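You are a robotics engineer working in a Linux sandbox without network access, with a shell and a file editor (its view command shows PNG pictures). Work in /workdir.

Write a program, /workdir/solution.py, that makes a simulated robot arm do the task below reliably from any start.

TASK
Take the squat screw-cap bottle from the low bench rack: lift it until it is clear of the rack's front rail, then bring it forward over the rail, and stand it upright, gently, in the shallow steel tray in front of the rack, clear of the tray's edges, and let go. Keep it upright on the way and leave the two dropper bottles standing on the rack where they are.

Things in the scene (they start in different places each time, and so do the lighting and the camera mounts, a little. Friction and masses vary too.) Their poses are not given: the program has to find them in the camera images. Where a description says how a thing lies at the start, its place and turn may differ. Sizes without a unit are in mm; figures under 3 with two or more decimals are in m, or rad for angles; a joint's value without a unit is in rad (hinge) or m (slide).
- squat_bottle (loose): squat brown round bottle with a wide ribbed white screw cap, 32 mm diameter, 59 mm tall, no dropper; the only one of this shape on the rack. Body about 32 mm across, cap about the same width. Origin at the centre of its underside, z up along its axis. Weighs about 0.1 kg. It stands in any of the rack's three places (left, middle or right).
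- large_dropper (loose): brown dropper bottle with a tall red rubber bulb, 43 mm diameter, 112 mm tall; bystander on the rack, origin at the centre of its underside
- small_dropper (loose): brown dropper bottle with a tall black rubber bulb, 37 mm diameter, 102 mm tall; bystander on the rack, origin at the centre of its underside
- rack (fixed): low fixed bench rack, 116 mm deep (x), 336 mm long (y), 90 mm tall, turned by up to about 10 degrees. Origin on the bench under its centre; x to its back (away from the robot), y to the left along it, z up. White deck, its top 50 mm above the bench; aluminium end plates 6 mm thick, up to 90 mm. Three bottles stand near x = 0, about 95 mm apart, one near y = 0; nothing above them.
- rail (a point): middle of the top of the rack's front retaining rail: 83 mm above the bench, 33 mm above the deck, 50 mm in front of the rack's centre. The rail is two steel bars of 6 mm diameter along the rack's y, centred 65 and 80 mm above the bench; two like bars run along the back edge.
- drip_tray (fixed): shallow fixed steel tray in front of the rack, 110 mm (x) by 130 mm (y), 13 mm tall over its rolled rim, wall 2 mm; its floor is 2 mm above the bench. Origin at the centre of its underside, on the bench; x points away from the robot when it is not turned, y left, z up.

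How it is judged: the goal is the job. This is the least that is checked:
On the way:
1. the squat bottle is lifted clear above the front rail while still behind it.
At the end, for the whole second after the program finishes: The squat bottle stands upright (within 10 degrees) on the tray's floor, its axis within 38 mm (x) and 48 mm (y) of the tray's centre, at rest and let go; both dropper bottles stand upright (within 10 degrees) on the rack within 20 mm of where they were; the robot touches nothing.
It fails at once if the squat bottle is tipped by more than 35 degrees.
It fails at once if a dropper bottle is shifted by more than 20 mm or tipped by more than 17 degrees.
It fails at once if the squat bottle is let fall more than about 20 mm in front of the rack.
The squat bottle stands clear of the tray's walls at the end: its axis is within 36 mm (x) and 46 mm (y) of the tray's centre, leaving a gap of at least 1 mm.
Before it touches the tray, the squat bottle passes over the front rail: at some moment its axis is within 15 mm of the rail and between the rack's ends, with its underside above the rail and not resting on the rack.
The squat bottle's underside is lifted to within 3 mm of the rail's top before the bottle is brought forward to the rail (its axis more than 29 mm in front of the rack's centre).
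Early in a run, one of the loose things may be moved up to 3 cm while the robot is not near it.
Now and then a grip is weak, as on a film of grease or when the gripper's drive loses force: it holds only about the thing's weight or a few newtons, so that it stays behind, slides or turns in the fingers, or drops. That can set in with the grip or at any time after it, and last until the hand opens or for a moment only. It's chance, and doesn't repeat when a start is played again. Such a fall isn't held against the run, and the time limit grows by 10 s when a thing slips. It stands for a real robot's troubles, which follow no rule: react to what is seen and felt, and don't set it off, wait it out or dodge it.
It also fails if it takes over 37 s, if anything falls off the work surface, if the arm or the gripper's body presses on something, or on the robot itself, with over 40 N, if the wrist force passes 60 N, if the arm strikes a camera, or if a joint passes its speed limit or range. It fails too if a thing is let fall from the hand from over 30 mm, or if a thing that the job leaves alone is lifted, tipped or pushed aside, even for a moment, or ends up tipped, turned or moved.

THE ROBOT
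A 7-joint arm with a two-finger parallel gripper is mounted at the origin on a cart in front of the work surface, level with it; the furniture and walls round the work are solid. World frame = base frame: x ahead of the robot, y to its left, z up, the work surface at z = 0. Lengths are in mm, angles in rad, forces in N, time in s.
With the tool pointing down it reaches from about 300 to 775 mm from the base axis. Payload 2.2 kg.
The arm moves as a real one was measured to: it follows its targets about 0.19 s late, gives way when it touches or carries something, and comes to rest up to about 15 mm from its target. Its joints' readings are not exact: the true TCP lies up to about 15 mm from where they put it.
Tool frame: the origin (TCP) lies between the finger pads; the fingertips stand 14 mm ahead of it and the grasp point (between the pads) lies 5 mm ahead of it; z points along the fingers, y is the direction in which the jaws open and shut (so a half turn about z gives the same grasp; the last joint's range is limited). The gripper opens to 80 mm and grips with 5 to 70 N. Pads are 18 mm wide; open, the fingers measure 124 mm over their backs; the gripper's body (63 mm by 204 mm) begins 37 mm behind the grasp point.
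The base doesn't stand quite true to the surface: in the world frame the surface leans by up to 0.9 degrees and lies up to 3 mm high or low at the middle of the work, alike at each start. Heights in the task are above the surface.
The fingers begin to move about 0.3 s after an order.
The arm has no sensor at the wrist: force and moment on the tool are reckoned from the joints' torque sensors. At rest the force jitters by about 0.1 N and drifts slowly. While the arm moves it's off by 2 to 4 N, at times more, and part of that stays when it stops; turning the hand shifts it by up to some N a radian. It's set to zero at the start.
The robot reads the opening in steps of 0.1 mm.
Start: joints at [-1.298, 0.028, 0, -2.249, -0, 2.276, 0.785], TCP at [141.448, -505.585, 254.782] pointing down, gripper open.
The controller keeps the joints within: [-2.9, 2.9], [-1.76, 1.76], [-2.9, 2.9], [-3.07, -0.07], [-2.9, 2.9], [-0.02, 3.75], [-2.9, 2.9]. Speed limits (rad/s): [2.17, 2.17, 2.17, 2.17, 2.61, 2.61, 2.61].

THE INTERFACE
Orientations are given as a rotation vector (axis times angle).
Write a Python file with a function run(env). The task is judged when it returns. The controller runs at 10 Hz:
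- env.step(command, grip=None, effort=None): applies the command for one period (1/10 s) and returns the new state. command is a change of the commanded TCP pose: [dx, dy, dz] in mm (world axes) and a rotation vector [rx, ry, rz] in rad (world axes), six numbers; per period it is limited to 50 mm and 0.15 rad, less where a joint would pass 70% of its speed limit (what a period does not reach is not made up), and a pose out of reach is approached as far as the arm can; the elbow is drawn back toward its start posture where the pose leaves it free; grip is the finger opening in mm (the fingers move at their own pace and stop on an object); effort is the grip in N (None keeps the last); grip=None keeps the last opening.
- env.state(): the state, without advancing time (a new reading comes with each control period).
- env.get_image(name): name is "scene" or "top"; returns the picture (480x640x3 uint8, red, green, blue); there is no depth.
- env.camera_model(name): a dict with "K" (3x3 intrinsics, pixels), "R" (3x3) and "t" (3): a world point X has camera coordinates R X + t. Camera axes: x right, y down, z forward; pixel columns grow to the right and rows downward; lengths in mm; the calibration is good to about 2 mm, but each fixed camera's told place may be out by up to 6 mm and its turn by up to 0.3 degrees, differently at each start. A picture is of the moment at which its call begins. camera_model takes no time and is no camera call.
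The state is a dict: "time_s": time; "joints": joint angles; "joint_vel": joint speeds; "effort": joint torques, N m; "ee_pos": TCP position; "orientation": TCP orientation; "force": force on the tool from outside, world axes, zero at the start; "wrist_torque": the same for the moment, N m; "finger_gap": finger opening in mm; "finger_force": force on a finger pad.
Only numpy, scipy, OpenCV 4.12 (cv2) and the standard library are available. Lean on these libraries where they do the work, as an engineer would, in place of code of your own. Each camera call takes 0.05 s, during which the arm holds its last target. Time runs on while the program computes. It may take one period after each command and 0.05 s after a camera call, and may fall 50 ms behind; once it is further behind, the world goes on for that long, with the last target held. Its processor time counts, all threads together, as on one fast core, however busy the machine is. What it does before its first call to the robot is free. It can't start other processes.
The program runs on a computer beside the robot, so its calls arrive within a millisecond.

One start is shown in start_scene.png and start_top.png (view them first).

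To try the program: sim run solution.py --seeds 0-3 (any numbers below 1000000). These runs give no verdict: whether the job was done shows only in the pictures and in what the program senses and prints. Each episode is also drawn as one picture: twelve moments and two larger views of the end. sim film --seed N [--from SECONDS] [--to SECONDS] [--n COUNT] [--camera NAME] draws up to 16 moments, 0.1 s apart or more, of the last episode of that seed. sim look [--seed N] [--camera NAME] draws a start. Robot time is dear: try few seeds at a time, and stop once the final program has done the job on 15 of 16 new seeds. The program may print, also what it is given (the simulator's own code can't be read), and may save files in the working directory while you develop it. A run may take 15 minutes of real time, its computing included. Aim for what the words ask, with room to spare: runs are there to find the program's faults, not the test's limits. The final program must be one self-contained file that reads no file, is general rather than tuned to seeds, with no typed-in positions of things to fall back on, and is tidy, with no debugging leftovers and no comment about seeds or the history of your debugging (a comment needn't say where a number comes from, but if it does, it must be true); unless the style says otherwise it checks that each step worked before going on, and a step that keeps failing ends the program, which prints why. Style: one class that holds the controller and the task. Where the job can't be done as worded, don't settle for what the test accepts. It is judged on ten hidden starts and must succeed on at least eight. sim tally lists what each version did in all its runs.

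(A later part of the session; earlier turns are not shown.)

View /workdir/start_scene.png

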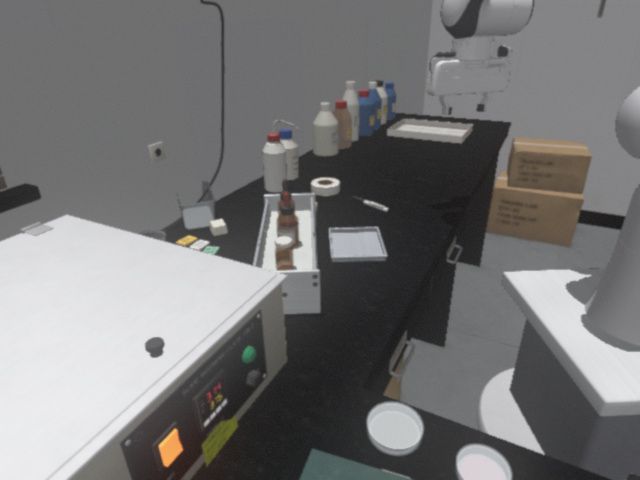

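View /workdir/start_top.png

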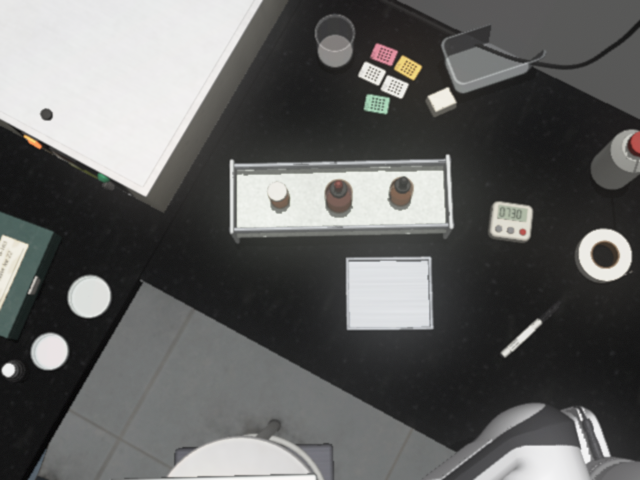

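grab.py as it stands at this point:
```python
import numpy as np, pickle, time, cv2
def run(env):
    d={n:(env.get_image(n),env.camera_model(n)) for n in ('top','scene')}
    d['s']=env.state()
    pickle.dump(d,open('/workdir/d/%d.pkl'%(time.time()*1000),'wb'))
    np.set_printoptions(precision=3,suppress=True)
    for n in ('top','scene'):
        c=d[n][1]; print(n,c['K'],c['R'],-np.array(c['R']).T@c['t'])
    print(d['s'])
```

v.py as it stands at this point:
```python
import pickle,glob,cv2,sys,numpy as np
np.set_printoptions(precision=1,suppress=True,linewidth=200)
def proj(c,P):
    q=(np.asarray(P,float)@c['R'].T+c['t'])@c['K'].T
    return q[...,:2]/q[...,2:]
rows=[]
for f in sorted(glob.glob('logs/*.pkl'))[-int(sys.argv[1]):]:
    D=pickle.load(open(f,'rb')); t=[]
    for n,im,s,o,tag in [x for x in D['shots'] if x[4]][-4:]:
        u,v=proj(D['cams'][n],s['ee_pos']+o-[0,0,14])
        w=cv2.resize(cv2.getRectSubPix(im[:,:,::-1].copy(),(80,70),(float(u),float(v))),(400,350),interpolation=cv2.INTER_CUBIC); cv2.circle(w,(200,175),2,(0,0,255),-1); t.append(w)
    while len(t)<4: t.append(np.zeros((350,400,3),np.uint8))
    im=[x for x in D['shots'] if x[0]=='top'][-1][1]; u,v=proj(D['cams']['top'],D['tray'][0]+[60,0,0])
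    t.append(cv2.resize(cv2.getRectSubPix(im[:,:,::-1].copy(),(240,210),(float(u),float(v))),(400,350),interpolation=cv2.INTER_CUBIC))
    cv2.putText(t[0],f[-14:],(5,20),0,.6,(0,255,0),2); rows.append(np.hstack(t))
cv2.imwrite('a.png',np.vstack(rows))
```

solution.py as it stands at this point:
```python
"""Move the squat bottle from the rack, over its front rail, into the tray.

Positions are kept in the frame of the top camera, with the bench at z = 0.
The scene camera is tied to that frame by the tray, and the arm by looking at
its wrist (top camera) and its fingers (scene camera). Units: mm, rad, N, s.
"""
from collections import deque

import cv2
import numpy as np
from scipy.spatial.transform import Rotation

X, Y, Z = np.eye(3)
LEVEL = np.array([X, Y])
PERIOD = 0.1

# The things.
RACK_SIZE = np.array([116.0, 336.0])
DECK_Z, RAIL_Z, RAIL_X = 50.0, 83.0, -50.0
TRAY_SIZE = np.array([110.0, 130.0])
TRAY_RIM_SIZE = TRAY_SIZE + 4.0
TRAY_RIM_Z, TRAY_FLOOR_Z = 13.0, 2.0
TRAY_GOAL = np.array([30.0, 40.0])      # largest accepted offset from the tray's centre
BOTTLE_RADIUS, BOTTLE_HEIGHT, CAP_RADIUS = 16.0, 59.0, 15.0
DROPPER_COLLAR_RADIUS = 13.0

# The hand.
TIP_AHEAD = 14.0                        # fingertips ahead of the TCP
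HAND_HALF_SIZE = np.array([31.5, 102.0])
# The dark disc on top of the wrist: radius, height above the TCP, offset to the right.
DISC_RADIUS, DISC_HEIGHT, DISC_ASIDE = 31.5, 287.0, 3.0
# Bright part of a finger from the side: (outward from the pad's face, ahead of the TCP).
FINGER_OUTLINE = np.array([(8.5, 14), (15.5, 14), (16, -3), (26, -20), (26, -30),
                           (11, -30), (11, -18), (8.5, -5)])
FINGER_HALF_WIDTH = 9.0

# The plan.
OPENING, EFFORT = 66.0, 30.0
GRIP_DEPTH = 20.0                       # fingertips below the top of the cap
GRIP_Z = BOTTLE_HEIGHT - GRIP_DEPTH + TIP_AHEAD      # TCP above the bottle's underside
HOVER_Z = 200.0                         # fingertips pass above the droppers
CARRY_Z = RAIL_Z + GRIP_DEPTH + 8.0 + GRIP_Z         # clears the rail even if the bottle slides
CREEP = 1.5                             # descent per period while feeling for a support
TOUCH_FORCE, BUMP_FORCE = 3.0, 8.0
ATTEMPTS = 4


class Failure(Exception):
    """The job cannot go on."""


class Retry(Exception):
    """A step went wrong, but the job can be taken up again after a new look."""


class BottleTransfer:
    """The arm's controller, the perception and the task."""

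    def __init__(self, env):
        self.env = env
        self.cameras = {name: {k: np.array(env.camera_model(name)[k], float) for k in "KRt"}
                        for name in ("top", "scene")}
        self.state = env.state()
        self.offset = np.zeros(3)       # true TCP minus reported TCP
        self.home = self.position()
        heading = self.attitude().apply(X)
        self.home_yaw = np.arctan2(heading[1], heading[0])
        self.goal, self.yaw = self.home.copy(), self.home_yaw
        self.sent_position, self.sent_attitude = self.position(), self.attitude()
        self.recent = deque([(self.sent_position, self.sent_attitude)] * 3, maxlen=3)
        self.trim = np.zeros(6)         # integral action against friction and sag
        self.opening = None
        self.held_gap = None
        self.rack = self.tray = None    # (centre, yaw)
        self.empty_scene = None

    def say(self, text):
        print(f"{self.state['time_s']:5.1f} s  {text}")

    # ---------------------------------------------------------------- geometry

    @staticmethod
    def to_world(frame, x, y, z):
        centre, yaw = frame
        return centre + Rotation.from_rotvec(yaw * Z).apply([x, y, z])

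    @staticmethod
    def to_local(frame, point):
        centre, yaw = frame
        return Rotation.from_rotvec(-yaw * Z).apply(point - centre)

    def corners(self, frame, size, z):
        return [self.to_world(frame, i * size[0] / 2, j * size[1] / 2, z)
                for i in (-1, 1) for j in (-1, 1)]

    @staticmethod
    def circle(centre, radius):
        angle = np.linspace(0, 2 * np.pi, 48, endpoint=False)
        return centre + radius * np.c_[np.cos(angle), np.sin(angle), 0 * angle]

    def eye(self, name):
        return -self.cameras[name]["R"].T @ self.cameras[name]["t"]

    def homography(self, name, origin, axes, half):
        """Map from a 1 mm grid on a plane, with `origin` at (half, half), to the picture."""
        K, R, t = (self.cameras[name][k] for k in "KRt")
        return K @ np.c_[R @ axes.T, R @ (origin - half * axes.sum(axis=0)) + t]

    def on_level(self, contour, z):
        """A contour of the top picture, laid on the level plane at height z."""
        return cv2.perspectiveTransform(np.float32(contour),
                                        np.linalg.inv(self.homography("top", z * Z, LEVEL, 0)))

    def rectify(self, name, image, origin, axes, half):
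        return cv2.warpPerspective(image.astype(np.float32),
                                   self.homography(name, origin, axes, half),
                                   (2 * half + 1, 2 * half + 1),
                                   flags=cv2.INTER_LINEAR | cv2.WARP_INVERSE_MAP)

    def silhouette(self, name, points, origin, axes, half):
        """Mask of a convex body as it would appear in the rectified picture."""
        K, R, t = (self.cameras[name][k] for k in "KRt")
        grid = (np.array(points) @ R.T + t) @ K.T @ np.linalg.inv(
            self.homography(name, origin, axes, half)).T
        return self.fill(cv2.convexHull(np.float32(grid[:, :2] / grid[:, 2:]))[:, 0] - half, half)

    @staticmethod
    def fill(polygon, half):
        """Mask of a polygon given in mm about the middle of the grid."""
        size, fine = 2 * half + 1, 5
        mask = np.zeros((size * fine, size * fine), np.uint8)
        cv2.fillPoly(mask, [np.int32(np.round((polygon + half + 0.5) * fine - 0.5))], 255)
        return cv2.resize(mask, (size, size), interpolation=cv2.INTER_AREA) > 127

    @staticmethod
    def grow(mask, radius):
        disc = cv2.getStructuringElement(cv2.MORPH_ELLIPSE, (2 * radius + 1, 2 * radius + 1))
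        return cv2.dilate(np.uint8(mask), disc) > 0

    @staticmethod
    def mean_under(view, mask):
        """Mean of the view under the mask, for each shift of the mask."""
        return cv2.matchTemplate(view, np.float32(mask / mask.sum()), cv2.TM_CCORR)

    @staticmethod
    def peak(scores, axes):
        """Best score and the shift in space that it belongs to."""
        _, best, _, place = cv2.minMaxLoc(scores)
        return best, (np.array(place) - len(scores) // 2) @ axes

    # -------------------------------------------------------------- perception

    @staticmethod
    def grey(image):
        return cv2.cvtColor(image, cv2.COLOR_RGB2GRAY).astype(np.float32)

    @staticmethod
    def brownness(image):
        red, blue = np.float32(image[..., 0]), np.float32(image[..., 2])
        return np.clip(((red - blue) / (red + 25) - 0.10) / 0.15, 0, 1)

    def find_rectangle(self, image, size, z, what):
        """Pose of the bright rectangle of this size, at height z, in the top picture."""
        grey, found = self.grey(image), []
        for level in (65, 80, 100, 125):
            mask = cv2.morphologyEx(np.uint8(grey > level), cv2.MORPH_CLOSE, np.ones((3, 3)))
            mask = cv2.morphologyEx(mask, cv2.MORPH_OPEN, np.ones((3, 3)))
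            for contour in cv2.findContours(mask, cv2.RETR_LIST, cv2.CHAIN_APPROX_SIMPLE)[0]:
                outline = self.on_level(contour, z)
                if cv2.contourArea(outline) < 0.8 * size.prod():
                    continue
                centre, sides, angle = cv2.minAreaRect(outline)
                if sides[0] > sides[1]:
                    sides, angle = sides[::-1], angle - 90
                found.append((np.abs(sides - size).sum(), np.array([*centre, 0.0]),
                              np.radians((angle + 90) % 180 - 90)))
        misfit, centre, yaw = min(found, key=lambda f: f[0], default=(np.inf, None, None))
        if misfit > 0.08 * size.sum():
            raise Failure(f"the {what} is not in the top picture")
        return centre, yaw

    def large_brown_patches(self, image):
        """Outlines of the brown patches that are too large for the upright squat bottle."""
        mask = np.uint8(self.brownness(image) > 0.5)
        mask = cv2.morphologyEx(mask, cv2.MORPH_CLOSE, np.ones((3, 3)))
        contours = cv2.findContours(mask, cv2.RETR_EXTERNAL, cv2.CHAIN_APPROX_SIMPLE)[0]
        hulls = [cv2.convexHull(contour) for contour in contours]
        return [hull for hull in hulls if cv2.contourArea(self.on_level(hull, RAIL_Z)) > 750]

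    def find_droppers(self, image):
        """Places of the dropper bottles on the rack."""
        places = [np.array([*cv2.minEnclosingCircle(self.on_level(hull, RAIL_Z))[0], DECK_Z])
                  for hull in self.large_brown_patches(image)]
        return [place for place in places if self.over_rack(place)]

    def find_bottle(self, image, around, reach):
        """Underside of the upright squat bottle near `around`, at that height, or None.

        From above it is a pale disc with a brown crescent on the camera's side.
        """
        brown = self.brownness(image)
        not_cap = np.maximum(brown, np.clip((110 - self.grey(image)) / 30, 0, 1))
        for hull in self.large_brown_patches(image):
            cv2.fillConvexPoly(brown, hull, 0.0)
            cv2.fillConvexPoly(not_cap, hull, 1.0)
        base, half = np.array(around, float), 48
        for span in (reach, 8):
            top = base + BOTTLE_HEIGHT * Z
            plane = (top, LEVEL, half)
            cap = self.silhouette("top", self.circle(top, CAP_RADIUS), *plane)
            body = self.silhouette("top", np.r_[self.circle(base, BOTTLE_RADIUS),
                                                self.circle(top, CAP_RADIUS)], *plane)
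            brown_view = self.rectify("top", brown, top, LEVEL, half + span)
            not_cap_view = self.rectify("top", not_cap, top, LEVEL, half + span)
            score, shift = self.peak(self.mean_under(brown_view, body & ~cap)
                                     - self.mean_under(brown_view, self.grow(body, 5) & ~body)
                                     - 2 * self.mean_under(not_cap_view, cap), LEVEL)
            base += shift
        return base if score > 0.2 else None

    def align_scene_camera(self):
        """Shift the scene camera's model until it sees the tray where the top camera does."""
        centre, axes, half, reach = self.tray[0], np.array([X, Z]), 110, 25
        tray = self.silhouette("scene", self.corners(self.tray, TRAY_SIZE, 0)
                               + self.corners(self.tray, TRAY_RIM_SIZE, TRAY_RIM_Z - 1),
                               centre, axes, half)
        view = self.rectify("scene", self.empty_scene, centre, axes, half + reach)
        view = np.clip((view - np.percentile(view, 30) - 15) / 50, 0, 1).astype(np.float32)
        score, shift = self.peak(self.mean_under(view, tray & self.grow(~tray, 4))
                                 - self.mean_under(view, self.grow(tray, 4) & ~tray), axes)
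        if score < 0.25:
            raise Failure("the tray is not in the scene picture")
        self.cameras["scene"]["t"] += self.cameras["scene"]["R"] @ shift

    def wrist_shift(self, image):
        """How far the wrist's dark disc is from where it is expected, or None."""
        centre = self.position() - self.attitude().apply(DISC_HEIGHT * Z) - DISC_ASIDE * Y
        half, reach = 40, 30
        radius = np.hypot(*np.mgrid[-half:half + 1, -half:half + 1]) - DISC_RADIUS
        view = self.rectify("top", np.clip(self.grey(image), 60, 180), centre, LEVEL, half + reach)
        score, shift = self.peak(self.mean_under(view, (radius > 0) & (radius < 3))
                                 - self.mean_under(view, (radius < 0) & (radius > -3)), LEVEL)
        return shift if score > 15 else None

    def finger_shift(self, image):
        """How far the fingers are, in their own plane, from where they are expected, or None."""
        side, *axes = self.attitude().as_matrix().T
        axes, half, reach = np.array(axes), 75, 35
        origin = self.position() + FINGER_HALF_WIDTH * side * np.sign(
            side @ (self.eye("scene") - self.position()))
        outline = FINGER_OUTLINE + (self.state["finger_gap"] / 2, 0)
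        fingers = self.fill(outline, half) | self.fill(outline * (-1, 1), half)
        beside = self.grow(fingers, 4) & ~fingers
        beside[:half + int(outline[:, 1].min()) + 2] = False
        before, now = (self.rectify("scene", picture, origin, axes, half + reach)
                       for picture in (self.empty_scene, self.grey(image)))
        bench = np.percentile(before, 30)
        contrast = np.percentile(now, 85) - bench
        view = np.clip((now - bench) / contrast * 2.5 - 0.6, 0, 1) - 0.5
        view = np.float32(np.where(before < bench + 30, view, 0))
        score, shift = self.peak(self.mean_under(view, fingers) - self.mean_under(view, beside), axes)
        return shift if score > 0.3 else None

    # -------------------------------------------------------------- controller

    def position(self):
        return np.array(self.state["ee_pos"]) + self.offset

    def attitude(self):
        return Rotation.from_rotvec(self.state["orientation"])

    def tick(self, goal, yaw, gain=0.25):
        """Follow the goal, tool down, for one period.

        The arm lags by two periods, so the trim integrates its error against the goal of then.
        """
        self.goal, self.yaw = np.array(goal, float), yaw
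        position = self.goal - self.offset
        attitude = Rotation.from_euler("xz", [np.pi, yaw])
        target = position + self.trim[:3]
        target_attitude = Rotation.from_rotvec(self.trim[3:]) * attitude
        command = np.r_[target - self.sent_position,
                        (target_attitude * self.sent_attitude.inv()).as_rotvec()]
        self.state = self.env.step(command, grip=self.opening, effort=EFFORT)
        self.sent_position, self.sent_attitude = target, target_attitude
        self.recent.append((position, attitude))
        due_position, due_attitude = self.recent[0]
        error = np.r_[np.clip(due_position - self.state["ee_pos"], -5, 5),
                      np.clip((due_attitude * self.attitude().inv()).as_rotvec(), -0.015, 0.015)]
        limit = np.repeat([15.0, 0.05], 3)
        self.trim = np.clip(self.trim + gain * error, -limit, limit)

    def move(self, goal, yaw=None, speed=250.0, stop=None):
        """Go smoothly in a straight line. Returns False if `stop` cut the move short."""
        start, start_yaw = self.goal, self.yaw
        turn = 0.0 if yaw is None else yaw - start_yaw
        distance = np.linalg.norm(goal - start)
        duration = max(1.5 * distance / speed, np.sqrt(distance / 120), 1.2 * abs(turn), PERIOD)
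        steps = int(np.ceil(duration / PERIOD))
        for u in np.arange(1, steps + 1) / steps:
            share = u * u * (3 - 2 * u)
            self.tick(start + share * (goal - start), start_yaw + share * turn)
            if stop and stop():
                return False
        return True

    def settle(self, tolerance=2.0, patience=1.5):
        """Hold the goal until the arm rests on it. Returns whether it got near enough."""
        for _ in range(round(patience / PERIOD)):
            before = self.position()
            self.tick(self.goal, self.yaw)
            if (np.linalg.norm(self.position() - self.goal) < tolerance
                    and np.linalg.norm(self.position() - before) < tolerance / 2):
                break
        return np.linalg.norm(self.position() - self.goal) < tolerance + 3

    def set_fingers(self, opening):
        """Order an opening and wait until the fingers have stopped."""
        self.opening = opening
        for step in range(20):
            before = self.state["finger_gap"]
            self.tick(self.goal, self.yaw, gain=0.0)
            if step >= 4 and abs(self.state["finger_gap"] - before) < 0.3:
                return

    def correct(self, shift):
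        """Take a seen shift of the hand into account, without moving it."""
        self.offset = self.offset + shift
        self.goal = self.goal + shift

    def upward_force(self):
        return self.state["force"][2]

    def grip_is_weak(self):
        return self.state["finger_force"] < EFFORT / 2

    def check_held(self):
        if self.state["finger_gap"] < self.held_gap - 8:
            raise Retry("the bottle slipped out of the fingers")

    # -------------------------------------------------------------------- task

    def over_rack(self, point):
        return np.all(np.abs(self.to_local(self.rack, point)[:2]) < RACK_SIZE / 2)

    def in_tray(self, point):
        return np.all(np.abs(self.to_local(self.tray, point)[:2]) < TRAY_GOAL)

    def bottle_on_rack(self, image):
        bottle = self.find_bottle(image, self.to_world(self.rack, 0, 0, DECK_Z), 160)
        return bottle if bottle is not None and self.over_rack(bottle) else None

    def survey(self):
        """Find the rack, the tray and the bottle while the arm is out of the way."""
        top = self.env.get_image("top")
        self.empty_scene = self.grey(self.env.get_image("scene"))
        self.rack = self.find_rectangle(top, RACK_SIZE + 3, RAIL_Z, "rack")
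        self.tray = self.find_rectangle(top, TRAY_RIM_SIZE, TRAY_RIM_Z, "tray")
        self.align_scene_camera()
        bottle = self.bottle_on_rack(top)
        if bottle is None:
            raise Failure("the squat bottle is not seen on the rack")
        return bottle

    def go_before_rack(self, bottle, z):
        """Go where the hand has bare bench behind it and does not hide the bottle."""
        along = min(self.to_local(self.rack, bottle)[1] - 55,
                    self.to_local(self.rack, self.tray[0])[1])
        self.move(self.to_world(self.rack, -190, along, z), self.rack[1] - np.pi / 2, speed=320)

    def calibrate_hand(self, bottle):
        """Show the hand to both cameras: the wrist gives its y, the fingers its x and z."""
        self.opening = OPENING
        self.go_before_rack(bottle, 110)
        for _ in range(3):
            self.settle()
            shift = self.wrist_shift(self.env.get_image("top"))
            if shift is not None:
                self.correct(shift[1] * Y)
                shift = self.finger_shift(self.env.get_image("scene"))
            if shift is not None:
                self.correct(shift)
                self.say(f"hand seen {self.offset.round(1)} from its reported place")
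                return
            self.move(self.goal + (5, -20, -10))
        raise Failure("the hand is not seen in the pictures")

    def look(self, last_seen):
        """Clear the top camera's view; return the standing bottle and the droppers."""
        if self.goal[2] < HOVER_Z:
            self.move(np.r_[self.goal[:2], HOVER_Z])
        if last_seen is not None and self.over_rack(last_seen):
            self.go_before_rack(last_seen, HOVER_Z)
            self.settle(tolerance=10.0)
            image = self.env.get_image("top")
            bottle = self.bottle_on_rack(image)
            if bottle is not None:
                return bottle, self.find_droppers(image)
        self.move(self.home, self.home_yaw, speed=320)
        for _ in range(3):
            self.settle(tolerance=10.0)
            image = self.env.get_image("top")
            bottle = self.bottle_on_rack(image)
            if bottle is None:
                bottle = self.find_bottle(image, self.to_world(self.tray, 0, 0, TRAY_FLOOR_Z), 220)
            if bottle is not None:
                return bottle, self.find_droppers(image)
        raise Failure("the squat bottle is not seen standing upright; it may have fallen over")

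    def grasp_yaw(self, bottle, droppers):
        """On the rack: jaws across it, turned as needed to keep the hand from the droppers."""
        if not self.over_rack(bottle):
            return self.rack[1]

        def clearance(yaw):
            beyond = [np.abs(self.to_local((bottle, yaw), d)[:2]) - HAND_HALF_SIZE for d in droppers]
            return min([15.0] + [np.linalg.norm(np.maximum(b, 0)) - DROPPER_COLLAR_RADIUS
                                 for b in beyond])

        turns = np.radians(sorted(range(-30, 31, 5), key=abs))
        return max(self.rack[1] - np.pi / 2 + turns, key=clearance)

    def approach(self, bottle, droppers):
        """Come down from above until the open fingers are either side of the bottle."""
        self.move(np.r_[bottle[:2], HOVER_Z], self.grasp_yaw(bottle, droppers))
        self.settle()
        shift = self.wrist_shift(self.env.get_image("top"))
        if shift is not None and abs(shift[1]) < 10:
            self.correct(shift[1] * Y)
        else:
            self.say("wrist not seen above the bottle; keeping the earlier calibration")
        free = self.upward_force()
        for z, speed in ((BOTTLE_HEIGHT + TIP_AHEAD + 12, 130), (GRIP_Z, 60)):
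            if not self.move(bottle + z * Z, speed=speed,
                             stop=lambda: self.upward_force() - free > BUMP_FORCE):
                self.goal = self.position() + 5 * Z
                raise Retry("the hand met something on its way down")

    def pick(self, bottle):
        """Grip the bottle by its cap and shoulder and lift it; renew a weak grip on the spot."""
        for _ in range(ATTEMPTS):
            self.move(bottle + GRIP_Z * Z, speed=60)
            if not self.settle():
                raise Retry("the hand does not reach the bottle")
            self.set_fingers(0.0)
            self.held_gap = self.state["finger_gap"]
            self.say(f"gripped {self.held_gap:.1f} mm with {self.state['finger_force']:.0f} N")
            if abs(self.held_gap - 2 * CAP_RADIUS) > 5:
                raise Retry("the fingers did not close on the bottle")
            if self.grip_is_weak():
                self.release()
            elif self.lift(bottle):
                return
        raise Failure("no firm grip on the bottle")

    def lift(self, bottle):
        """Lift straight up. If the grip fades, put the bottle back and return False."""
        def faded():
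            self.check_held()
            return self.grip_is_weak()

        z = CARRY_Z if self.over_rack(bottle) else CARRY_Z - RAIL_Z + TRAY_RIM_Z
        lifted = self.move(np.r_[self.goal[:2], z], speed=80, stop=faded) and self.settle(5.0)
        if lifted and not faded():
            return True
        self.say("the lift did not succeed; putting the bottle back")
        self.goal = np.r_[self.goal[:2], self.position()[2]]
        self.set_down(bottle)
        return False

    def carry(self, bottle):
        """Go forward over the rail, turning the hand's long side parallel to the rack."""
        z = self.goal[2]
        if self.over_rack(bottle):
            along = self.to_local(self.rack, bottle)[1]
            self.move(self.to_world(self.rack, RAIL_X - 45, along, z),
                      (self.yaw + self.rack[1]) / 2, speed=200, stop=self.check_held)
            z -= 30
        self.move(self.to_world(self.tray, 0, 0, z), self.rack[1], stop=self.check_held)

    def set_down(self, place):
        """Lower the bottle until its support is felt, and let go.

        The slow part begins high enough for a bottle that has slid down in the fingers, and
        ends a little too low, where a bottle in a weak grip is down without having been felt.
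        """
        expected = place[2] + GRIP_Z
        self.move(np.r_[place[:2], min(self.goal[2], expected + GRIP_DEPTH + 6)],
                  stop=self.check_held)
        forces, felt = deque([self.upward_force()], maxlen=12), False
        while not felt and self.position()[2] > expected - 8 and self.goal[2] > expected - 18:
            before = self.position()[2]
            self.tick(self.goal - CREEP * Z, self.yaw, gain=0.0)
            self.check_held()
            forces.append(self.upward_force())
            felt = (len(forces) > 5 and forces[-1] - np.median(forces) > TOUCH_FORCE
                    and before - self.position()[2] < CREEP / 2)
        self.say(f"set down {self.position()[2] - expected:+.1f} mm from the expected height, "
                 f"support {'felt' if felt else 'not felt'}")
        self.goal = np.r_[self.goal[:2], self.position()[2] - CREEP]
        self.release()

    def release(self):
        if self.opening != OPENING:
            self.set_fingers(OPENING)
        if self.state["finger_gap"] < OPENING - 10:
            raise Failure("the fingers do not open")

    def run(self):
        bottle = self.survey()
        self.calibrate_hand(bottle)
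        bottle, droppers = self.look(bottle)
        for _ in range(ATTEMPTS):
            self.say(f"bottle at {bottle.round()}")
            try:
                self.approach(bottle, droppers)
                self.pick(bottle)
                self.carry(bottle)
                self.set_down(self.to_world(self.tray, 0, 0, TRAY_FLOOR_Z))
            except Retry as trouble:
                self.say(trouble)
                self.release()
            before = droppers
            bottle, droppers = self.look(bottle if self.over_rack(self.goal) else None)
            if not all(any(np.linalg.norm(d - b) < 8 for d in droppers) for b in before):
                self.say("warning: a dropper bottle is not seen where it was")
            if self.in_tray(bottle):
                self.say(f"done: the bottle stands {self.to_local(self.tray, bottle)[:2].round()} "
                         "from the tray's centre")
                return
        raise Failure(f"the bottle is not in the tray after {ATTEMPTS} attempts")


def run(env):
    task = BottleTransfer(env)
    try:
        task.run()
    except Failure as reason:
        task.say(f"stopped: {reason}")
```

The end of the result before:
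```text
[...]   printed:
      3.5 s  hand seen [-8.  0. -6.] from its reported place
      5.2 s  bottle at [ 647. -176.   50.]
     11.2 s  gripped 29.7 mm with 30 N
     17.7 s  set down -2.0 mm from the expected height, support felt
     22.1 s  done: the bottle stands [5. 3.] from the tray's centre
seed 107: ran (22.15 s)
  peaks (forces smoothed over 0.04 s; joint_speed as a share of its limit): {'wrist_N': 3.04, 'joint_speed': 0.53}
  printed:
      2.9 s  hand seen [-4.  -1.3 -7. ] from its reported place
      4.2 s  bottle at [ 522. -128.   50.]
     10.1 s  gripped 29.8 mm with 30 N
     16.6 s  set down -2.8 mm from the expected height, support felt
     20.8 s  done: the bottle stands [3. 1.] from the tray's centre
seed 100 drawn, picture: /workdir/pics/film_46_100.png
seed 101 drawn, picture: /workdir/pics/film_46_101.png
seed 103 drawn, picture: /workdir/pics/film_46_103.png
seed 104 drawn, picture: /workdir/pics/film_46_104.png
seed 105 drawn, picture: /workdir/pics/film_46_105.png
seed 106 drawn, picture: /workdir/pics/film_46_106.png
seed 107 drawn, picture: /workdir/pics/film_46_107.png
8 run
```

```bash
cd /workdir; sim run grab.py --seeds 102 | grep ran; python3 - <<'E'
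import pickle,glob,cv2,numpy as np
d=pickle.load(open(sorted(glob.glob('d/*.pkl'))[-1],'rb')); im=d['top'][0]; g=cv2.cvtColor(im,cv2.COLOR_RGB2GRAY)
ms=[cv2.cvtColor(255*cv2.morphologyEx(cv2.morphologyEx(np.uint8(g>l),cv2.MORPH_CLOSE,np.ones((3,3))),cv2.MORPH_OPEN,np.ones((3,3))),cv2.COLOR_GRAY2BGR) for l in (65,80,100,125)]
cv2.imwrite('a.png',np.vstack([np.hstack([im[:,:,::-1],d['scene'][0][:,:,::-1],ms[0]]),np.hstack(ms[1:])]))
E
```

View /workdir/a.png

```text
seed 102: ran (1.4 s)
```

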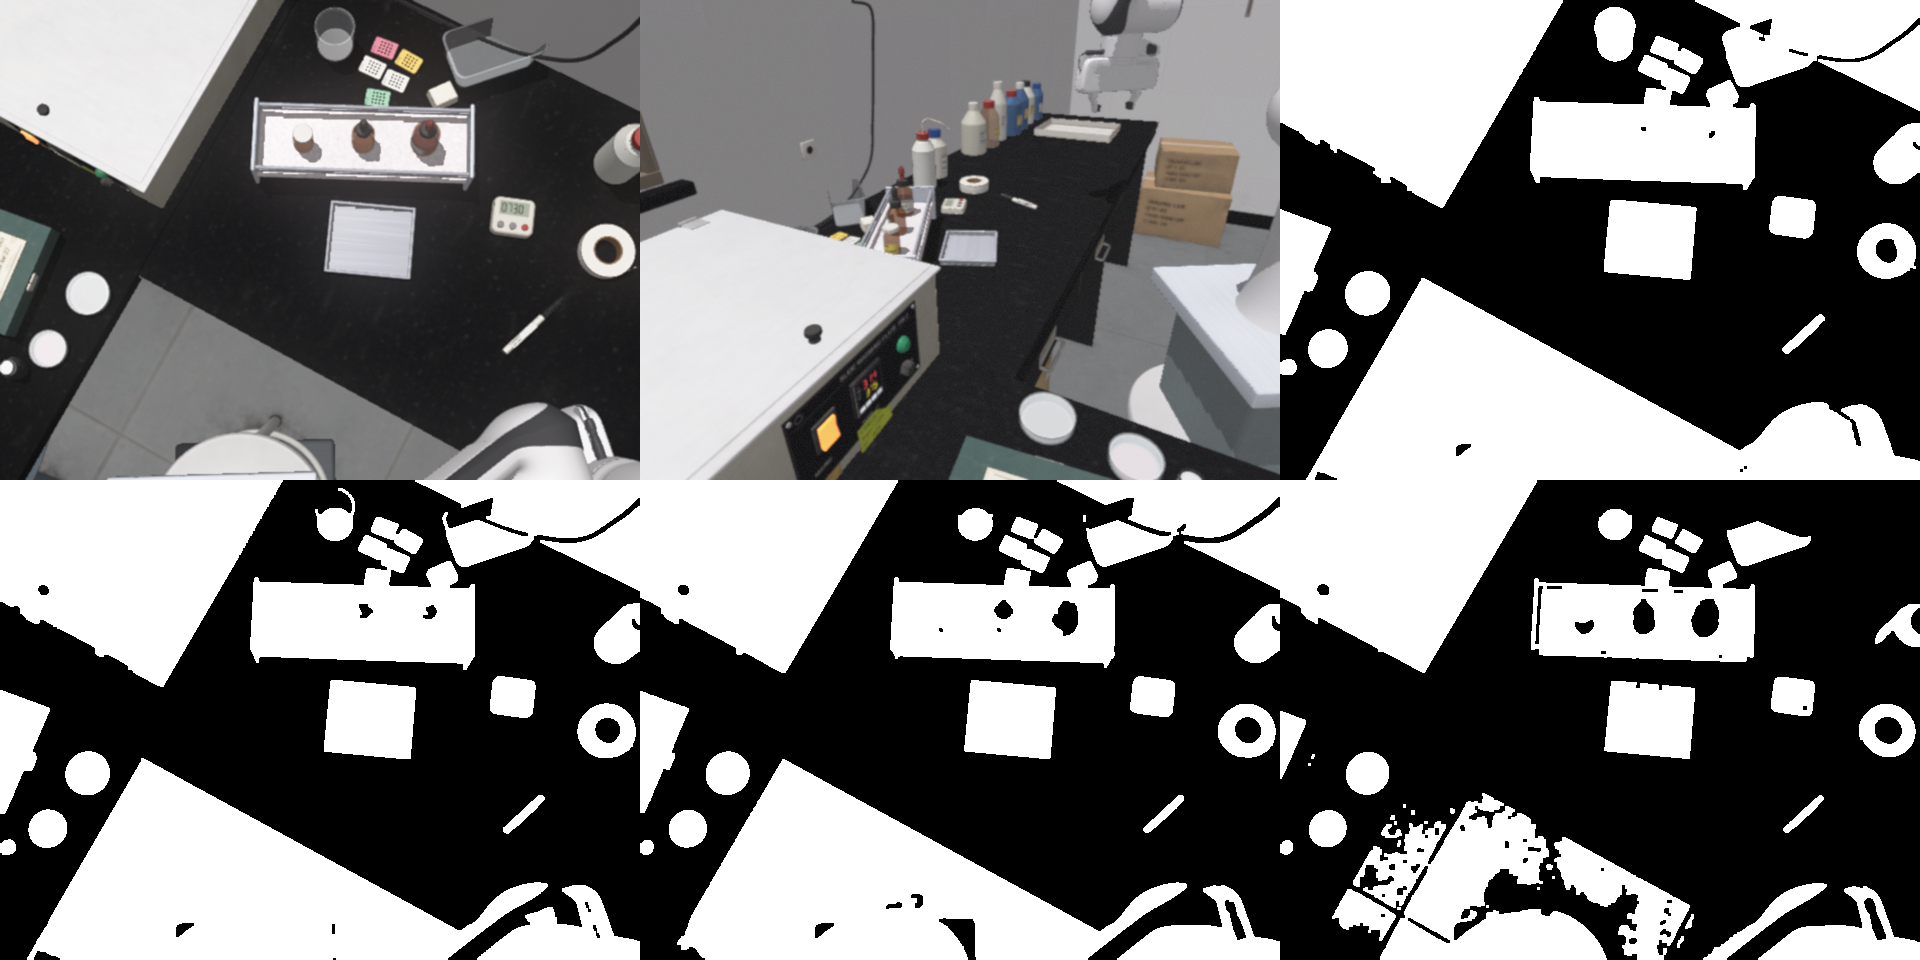

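```bash
cd /workdir; cp solution.py old.py; python3 - <<'E'
s=open('solution.py').read()
def rep(a,b,n=1):
    global s
    assert s.count(a)==n,(a,s.count(a))
    s=s.replace(a,b)
a=s.index("    def find_rectangle"); b=s.index("    def large_brown_patches")
s=s[:a]+'''    def find_rectangle(self, image, size, z, what):
        """Pose of the bright rectangle of this size, at height z, in the top picture.

        The best fit of a bright inside and a dark border is sought coarsely, then finely.
        """
        bright = np.clip((self.grey(image) - 55) / 60, 0, 1)
        middle = np.array([[image.shape[1::-1]]]) / 2
        centre, yaw = np.array([*self.on_level(middle, z)[0, 0], z]), 0.0
        for cell, half, turns in ((4, 110, np.arange(-24, 25, 3)), (1, 195, np.arange(-2.5, 3, 0.5))):
            inner = np.round(size / cell / 2 - 0.5).astype(int) * 2 + 1
            outer = inner + 2 * max(2, 6 // cell)
            fits = []
            for trial in yaw + np.radians(turns):
                axes = cell * Rotation.from_rotvec(trial * Z).apply(LEVEL)
                view = self.rectify("top", bright, centre, axes, half)
                inside, whole = (cv2.boxFilter(view, -1, tuple(map(int, box)), normalize=False)
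                                 for box in (inner, outer))
                border = (whole - inside) / (outer.prod() - inner.prod())
                fits.append((*self.peak(np.float32(2 * inside / inner.prod() - 1 - border), axes), trial))
            score, shift, yaw = max(fits, key=lambda fit: fit[0])
            centre = centre + shift
        if score < 0.3:
            raise Failure(f"the {what} is not in the top picture")
        self.sc = score
        return centre * (1, 1, 0), yaw

'''+s[b:]
rep("def set_down(self, place):","def set_down(self, place, spare):")
rep("ends a little too low, where","ends `spare` too low, where")
rep("self.position()[2] > expected - 8 and self.goal[2] > expected - 18","self.position()[2] > expected - spare and self.goal[2] > expected - 18")
rep("self.set_down(bottle)","self.set_down(bottle, spare=1.0)")
rep("TRAY_FLOOR_Z))\n            except","TRAY_FLOOR_Z), spare=8.0)\n            except")
open('solution.py','w').write(s)
E
cat > off3.py <<'E'
import pickle,glob,cv2,time,numpy as np,solution as S,old as O
np.set_printoptions(precision=1,suppress=True,linewidth=200)
class Env:
    def __init__(s,d): s.d=d
    def camera_model(s,n): return s.d[n][1]
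    def get_image(s,n): return s.d[n][0]
    def state(s): return s.d['s']
Ls=[pickle.load(open(f,'rb')) for f in sorted(glob.glob('d/*.pkl'))]+[pickle.load(open(f,'rb'))[0] for f in sorted(glob.glob('e/*.pkl'))]
for f in sorted(glob.glob('logs/*.pkl'))[10:]:
    D=pickle.load(open(f,'rb')); Ls.append(dict(top=(D['shots'][0][1],D['cams']['top']),scene=(D['shots'][1][1],D['cams']['scene']),s=D['shots'][0][2]))
for d in Ls:
    N=S.BottleTransfer(Env(d)); T=O.BottleTransfer(Env(d))
    for a in ((S.RACK_SIZE+3,83,'rack'),(S.TRAY_RIM_SIZE,13,'tray')):
        t=time.process_time(); n=N.find_rectangle(d['top'][0],*a); t=time.process_time()-t
        try: o=T.find_rectangle(d['top'][0],*a); print(a[2],(n[0]-o[0])[:2],round(np.degrees(n[1]-o[1]),1),round(N.sc,2),round(t,2),end=' | ')
        except O.Failure: print('NEW',n,N.sc,end=' | ')
    print()
E
python3 off3.py
```

```text
rack [-1.9 -0.5] -0.2 0.78 0.05 | tray [-0.1  0. ] -0.2 0.82 0.04 | 
rack [-3.2  1. ] -0.2 0.75 0.05 | tray [-0.   0.2] 0.1 0.75 0.05 | 
rack [-2.7 -0.5] -0.1 0.75 0.05 | tray [ 0.1 -0.1] -0.1 0.76 0.05 | 
rack [-2.5 -0.4] 0.1 0.81 0.05 | tray [0.6 0.1] 0.5 0.78 0.06 | 
rack [-2.9 -0.1] 0.3 0.75 0.05 | tray [ 0.3 -0.1] -0.0 0.74 0.04 | 
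rack [-2.2 -0.1] 0.0 0.83 0.05 | tray [-0.1  0. ] 0.1 0.8 0.05 | 
rack [-3.4 -0.1] -0.1 0.82 0.05 | tray [-0.6  0.6] -0.3 0.64 0.05 | 
rack [-6.9  0.9] -0.1 0.73 0.05 | tray [-0.3 -0.3] -0.1 0.76 0.05 | 
rack [-3.5 -0.1] 0.1 0.81 0.05 | tray [-0.3  0.1] -0.2 0.71 0.05 | 
rack [-3.  -0.2] -0.2 0.81 0.05 | tray [0.2 0. ] -0.7 0.76 0.05 | 
rack [-2.2  0.7] 0.2 0.82 0.05 | tray [-0.3  0.1] -0.2 0.77 0.05 | 
rack [-2.4  0.3] 0.2 0.81 0.05 | tray [-0.4  0.2] -0.1 0.79 0.04 | 
NEW (array([ 647.7, -243. ,    0. ]), np.float64(-0.06981317007977318)) 0.7147548198699951 | tray [ 0.5 -0.3] 0.2 0.71 0.05 | 
rack [-0.4  0.3] -0.1 0.8 0.05 | tray [ 0.3 -0.3] -0.2 0.74 0.05 | 
rack [-3.2  1.1] -0.2 0.76 0.06 | tray [-0.3  0. ] 0.2 0.7 0.05 | 
rack [-3.4  0.2] -0.1 0.79 0.05 | tray [-0.1 -0.3] -0.3 0.76 0.06 | 
rack [-3.1  0.3] 0.0 0.79 0.05 | tray [0.1 0.6] 0.1 0.7 0.05 | 
rack [-2.2  0.7] 0.2 0.82 0.05 | tray [-0.3  0.1] -0.2 0.77 0.05 | 
rack [-3.2  0.5] 0.3 0.77 0.05 | tray [0.1 0.4] 0.0 0.76 0.05 | 
rack [-2.4  0.3] 0.2 0.81 0.04 | tray [-0.4  0.2] -0.1 0.79 0.04 | 
rack [-3.  -0.2] -0.2 0.81 0.05 | tray [0.2 0. ] -0.7 0.76 0.04 | 
rack [-3.3 -0.4] -0.1 0.77 0.04 | tray [ 0.4 -0.5] -0.8 0.69 0.04 | 
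rack [-2.8 -0.1] -0.2 0.8 0.05 | tray [0.1 0.4] -0.4 0.79 0.05 | 
rack [-2.7  0.1] 0.0 0.81 0.05 | tray [-0.7  0.7] 0.1 0.65 0.05 | 
rack [-3.4  0.5] 0.1 0.77 0.05 | tray [-0.5 -0.4] -0.5 0.73 0.05 | 
rack [-2.8 -0.1] -0.2 0.8 0.06 | tray [0.1 0.4] -0.4 0.79 0.05 | 
rack [-3.3 -0.4] -0.2 0.83 0.05 | tray [ 0.  -0.4] -0.2 0.77 0.05 |
```

```bash
cd /workdir; python3 - <<'E'
s=open('solution.py').read()
def rep(a,b,n=1):
    global s
    assert s.count(a)==n,(a,s.count(a))
    s=s.replace(a,b)
a=s.index("    def find_rectangle"); b=s.index("    def large_brown_patches")
s=s[:a]+'''    def find_rectangle(self, image, size, around, reach, what):
        """Frame of the bright rectangle of this size near `around`, at that height.

        The best fit of a bright inside and a dark border is sought coarsely, then finely.
        """
        bright = np.clip((self.grey(image) - 55) / 60, 0, 1)
        centre, yaw = around, 0.0
        for cell, span, turns in ((4, reach // 4, np.arange(-24, 25, 3)),
                                  (1, 10, np.arange(-2.5, 3, 0.5))):
            inner = np.round(size / cell / 2 - 0.5).astype(int) * 2 + 1
            outer = inner + 2 * max(2, 6 // cell)
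            margin, fits = int(outer.max()) // 2, []
            for trial in yaw + np.radians(turns):
                axes = cell * Rotation.from_rotvec(trial * Z).apply(LEVEL)
                view = self.rectify("top", bright, centre, axes, span + margin)
                inside, whole = (cv2.boxFilter(view, -1, box.tolist(), normalize=False)
                                 [margin:-margin, margin:-margin] for box in (inner, outer))
                border = (whole - inside) / (outer.prod() - inner.prod())
                fits.append((*self.peak(2 * inside / inner.prod() - 1 - border, axes), trial))
            score, shift, yaw = max(fits, key=lambda fit: fit[0])
            centre = centre + shift
        if score < 0.25:
            raise Failure(f"the {what} is not in the top picture")
        return centre * (1, 1, 0), yaw

'''+s[b:]
rep('''        self.rack = self.find_rectangle(top, RACK_SIZE + 3, RAIL_Z, "rack")
        self.tray = self.find_rectangle(top, TRAY_RIM_SIZE, TRAY_RIM_Z, "tray")
''','''        middle = np.r_[self.on_level(np.array([[top.shape[1::-1]]]) / 2, RAIL_Z)[0, 0], RAIL_Z]
        self.rack = self.find_rectangle(top, RACK_SIZE + 3, middle, 280, "rack")
        in_front = self.to_world(self.rack, -170, 0, TRAY_RIM_Z)
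        self.tray = self.find_rectangle(top, TRAY_RIM_SIZE, in_front, 120, "tray")
''')
open('solution.py','w').write(s)
t=open('off3.py').read(); t=t[:t.index("for d in Ls:")]+'''
for d in Ls:
    N=S.BottleTransfer(Env(d)); T=O.BottleTransfer(Env(d)); t=time.process_time(); b=N.survey(); t=time.process_time()-t
    try: b2=T.survey(); print((N.rack[0]-T.rack[0])[:2],(N.tray[0]-T.tray[0])[:2],b-b2,N.eye('scene')-T.eye('scene'),round(t,2))
    except O.Failure: print(N.rack,N.tray,b)
'''
open('off3.py','w').write(t)
E
python3 off3.py && sim run solution.py --seeds 200-207
```

```text
[-1.9 -0.5] [-0.6 -0.4] [ 0.1 -0.5  0. ] [0. 0. 0.] 0.08
[-3.2  1. ] [-0.4 -0. ] [-0.2 -0.   0. ] [0. 0. 0.] 0.07
[-2.7 -0.5] [ 0.6 -0.3] [-0.7 -0.5 -0. ] [1. 0. 0.] 0.08
[-2.5 -0.4] [0.2 0. ] [ 0.5 -0.4 -0. ] [0. 0. 0.] 0.08
[-2.9 -0.1] [ 0.4 -0.3] [ 0.1 -0.1  0. ] [1. 0. 0.] 0.08
[-2.2 -0.1] [0.2 0.1] [-0.2 -0.1  0. ] [0. 0. 0.] 0.08
[-3.4 -0.1] [-0.6  0.5] [ 0.6 -0.1  0. ] [-1.  0.  0.] 0.07
[-6.9  0.9] [0.4 0.2] [ 0.1 -0.1  0. ] [ 1. -0.  0.] 0.07
[-3.5 -0.1] [ 0.4 -0.2] [ 0.5 -0.1  0. ] [1. 0. 1.] 0.08
[-3.  -0.2] [ 0.6 -0.3] [ 0.  -0.2  0. ] [1. 0. 0.] 0.07
[-2.2  0.7] [ 0.4 -0.1] [-0.2 -0.3  0. ] [1. 0. 1.] 0.07
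[-2.4  0.3] [-0.8 -0.1] [-0.4 -0.7  0. ] [-1. -0.  0.] 0.08
(array([ 647.7, -243. ,    0. ]), np.float64(-0.06981317007977318)) (array([ 509.3, -250.5,    0. ]), np.float64(-0.12217304763960307)) [ 658.7 -151.    50. ]
[-0.4  0.3] [ 0.7 -1.2] [-0.4 -0.7  0. ] [0. 0. 0.] 0.06
[-3.2  1.1] [-0.2  0.3] [0.8 0.1 0. ] [0. 0. 0.] 0.07
[-3.4  0.2] [0.2 0.2] [-0.4  0.2 -0. ] [ 0.  0. -1.] 0.07
[-3.1  0.3] [-0.   0.6] [-0.1 -0.7  0. ] [0. 0. 0.] 0.07
[-2.2  0.7] [ 0.4 -0.1] [-0.2 -0.3  0. ] [1. 0. 0.] 0.07
[-3.2  0.5] [0.1 0.4] [ 0.8  0.5 -0. ] [ 1. -0.  0.] 0.07
[-2.4  0.3] [-0.8 -0.1] [-0.4 -0.7  0. ] [ 0.  0. -3.] 0.08
[-3.  -0.2] [ 0.6 -0.3] [ 0.  -0.2  0. ] [0. 0. 0.] 0.06
[-3.3 -0.4] [ 0.6 -0.1] [0.7 0.6 0. ] [1. 0. 0.] 0.06
[-2.8 -0.1] [-0.3  0.6] [-0.8 -0.1  0. ] [-1.  0. -1.] 0.08
[-2.7  0.1] [-1.   1.1] [0.3 0.1 0. ] [-1.  0.  0.] 0.07
[-3.4  0.5] [-1.  -0.4] [-0.4 -0.5 -0. ] [-2.  0.  0.] 0.07
[-2.8 -0.1] [-0.3  0.6] [-0.8 -0.1  0. ] [-1.  0. -1.] 0.07
[-3.3 -0.4] [ 0.6 -0.7] [-0.3 -0.4 -0. ] [1. 0. 1.] 0.07
seed 200: ran (22.55 s)
  peaks (forces smoothed over 0.04 s; joint_speed as a share of its limit): {'wrist_N': 3.18, 'joint_speed': 0.55}
  printed:
      3.0 s  hand seen [-9.9 -0.9 -6. ] from its reported place
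      4.4 s  bottle at [ 575. -113.   50.]
     10.4 s  gripped 29.1 mm with 30 N
     16.9 s  set down -2.7 mm from the expected height, support felt
     21.2 s  done: the bottle stands [7. 1.] from the tray's centre
seed 201: ran (22.75 s)
  peaks (forces smoothed over 0.04 s; joint_speed as a share of its limit): {'wrist_N': 2.76, 'joint_speed': 0.47}
  printed:
      3.4 s  hand seen [-4.   6.9 -7. ] from its reported place
      4.9 s  bottle at [ 599. -267.   50.]
     10.7 s  gripped 29.7 mm with 30 N
     17.1 s  set down -1.9 mm from the expected height, support felt
     21.4 s  done: the bottle stands [0. 2.] from the tray's centre
seed 202: ran (22.45 s)
  peaks (forces smoothed over 0.04 s; joint_speed as a share of its limit): {'wrist_N': 3.14, 'joint_speed': 0.55}
  printed:
      2.9 s  hand seen [-1.  -0.1 -9. ] from its reported place
      4.3 s  bottle at [ 521. -112.   50.]
     10.2 s  gripped 29.2 mm with 28 N
     16.5 s  set down -2.5 mm from the expected height, support felt
     21.1 s  stopped: the squat bottle is not seen standing upright; it may have fallen over
seed 203: ran (22.45 s)
  peaks (forces smoothed over 0.04 s; joint_speed as a share of its limit): {'wrist_N': 3.13, 'joint_speed': 0.46}
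  printed:
      2.8 s  hand seen [ -6.   11.5 -10. ] from its reported place
      4.5 s  bottle at [ 590. -287.   50.]
     10.4 s  gripped 28.7 mm with 29 N
     16.7 s  set down +2.6 mm from the expected height, support felt
     21.1 s  done: the bottle stands [-0.  4.] from the tray's centre
seed 204: ran (23.15 s)
  peaks (forces smoothed over 0.04 s; joint_speed as a share of its limit): {'wrist_N': 2.84, 'joint_speed': 0.44}
  printed:
      3.6 s  hand seen [-0. -0. -7.] from its reported place
      4.8 s  bottle at [ 645. -236.   50.]
     10.7 s  gripped 29.7 mm with 29 N
     17.3 s  set down -1.8 mm from the expected height, support felt
     21.8 s  done: the bottle stands [-3.  3.] from the tray's centre
seed 205: ran (22.35 s)
  peaks (forces smoothed over 0.04 s; joint_speed as a share of its limit): {'wrist_N': 3.13, 'joint_speed': 0.49}
  printed:
      3.0 s  hand seen [-5.   2.5 -7. ] from its reported place
      4.4 s  bottle at [ 550. -164.   50.]
     10.3 s  gripped 29.8 mm with 30 N
     16.6 s  set down -2.3 mm from the expected height, support felt
     21.0 s  done: the bottle stands [-1.  4.] from the tray's centre
seed 206: ran (22.15 s)
  peaks (forces smoothed over 0.04 s; joint_speed as a share of its limit): {'wrist_N': 4.44, 'joint_speed': 0.51}
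  printed:
      2.7 s  hand seen [-6.   2.4 -6. ] from its reported place
      4.1 s  bottle at [ 489. -247.   50.]
      9.9 s  gripped 28.9 mm with 29 N
     16.4 s  set down -2.5 mm from the expected height, support felt
     20.8 s  stopped: the squat bottle is not seen standing upright; it may have fallen over
seed 207: ran (22.35 s)
  peaks (forces smoothed over 0.04 s; joint_speed as a share of its limit): {'wrist_N': 3.47, 'joint_speed': 0.52}
  printed:
      2.9 s  hand seen [-9.   0.7 -7. ] from its reported place
      4.3 s  bottle at [ 579. -184.   50.]
     10.2 s  gripped 29.2 mm with 30 N
     16.7 s  set down -2.4 mm from the expected height, support felt
     21.0 s  done: the bottle stands [1. 2.] from the tray's centre
seed 200 drawn, picture: /workdir/pics/film_55_200.png
seed 201 drawn, picture: /workdir/pics/film_55_201.png
seed 202 drawn, picture: /workdir/pics/film_55_202.png
seed 203 drawn, picture: /workdir/pics/film_55_203.png
seed 204 drawn, picture: /workdir/pics/film_55_204.png
seed 205 drawn, picture: /workdir/pics/film_55_205.png
seed 206 drawn, picture: /workdir/pics/film_55_206.png
seed 207 drawn, picture: /workdir/pics/film_55_207.png
8 run
```

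View /workdir/pics/film_55_202.png

View /workdir/pics/film_55_206.png

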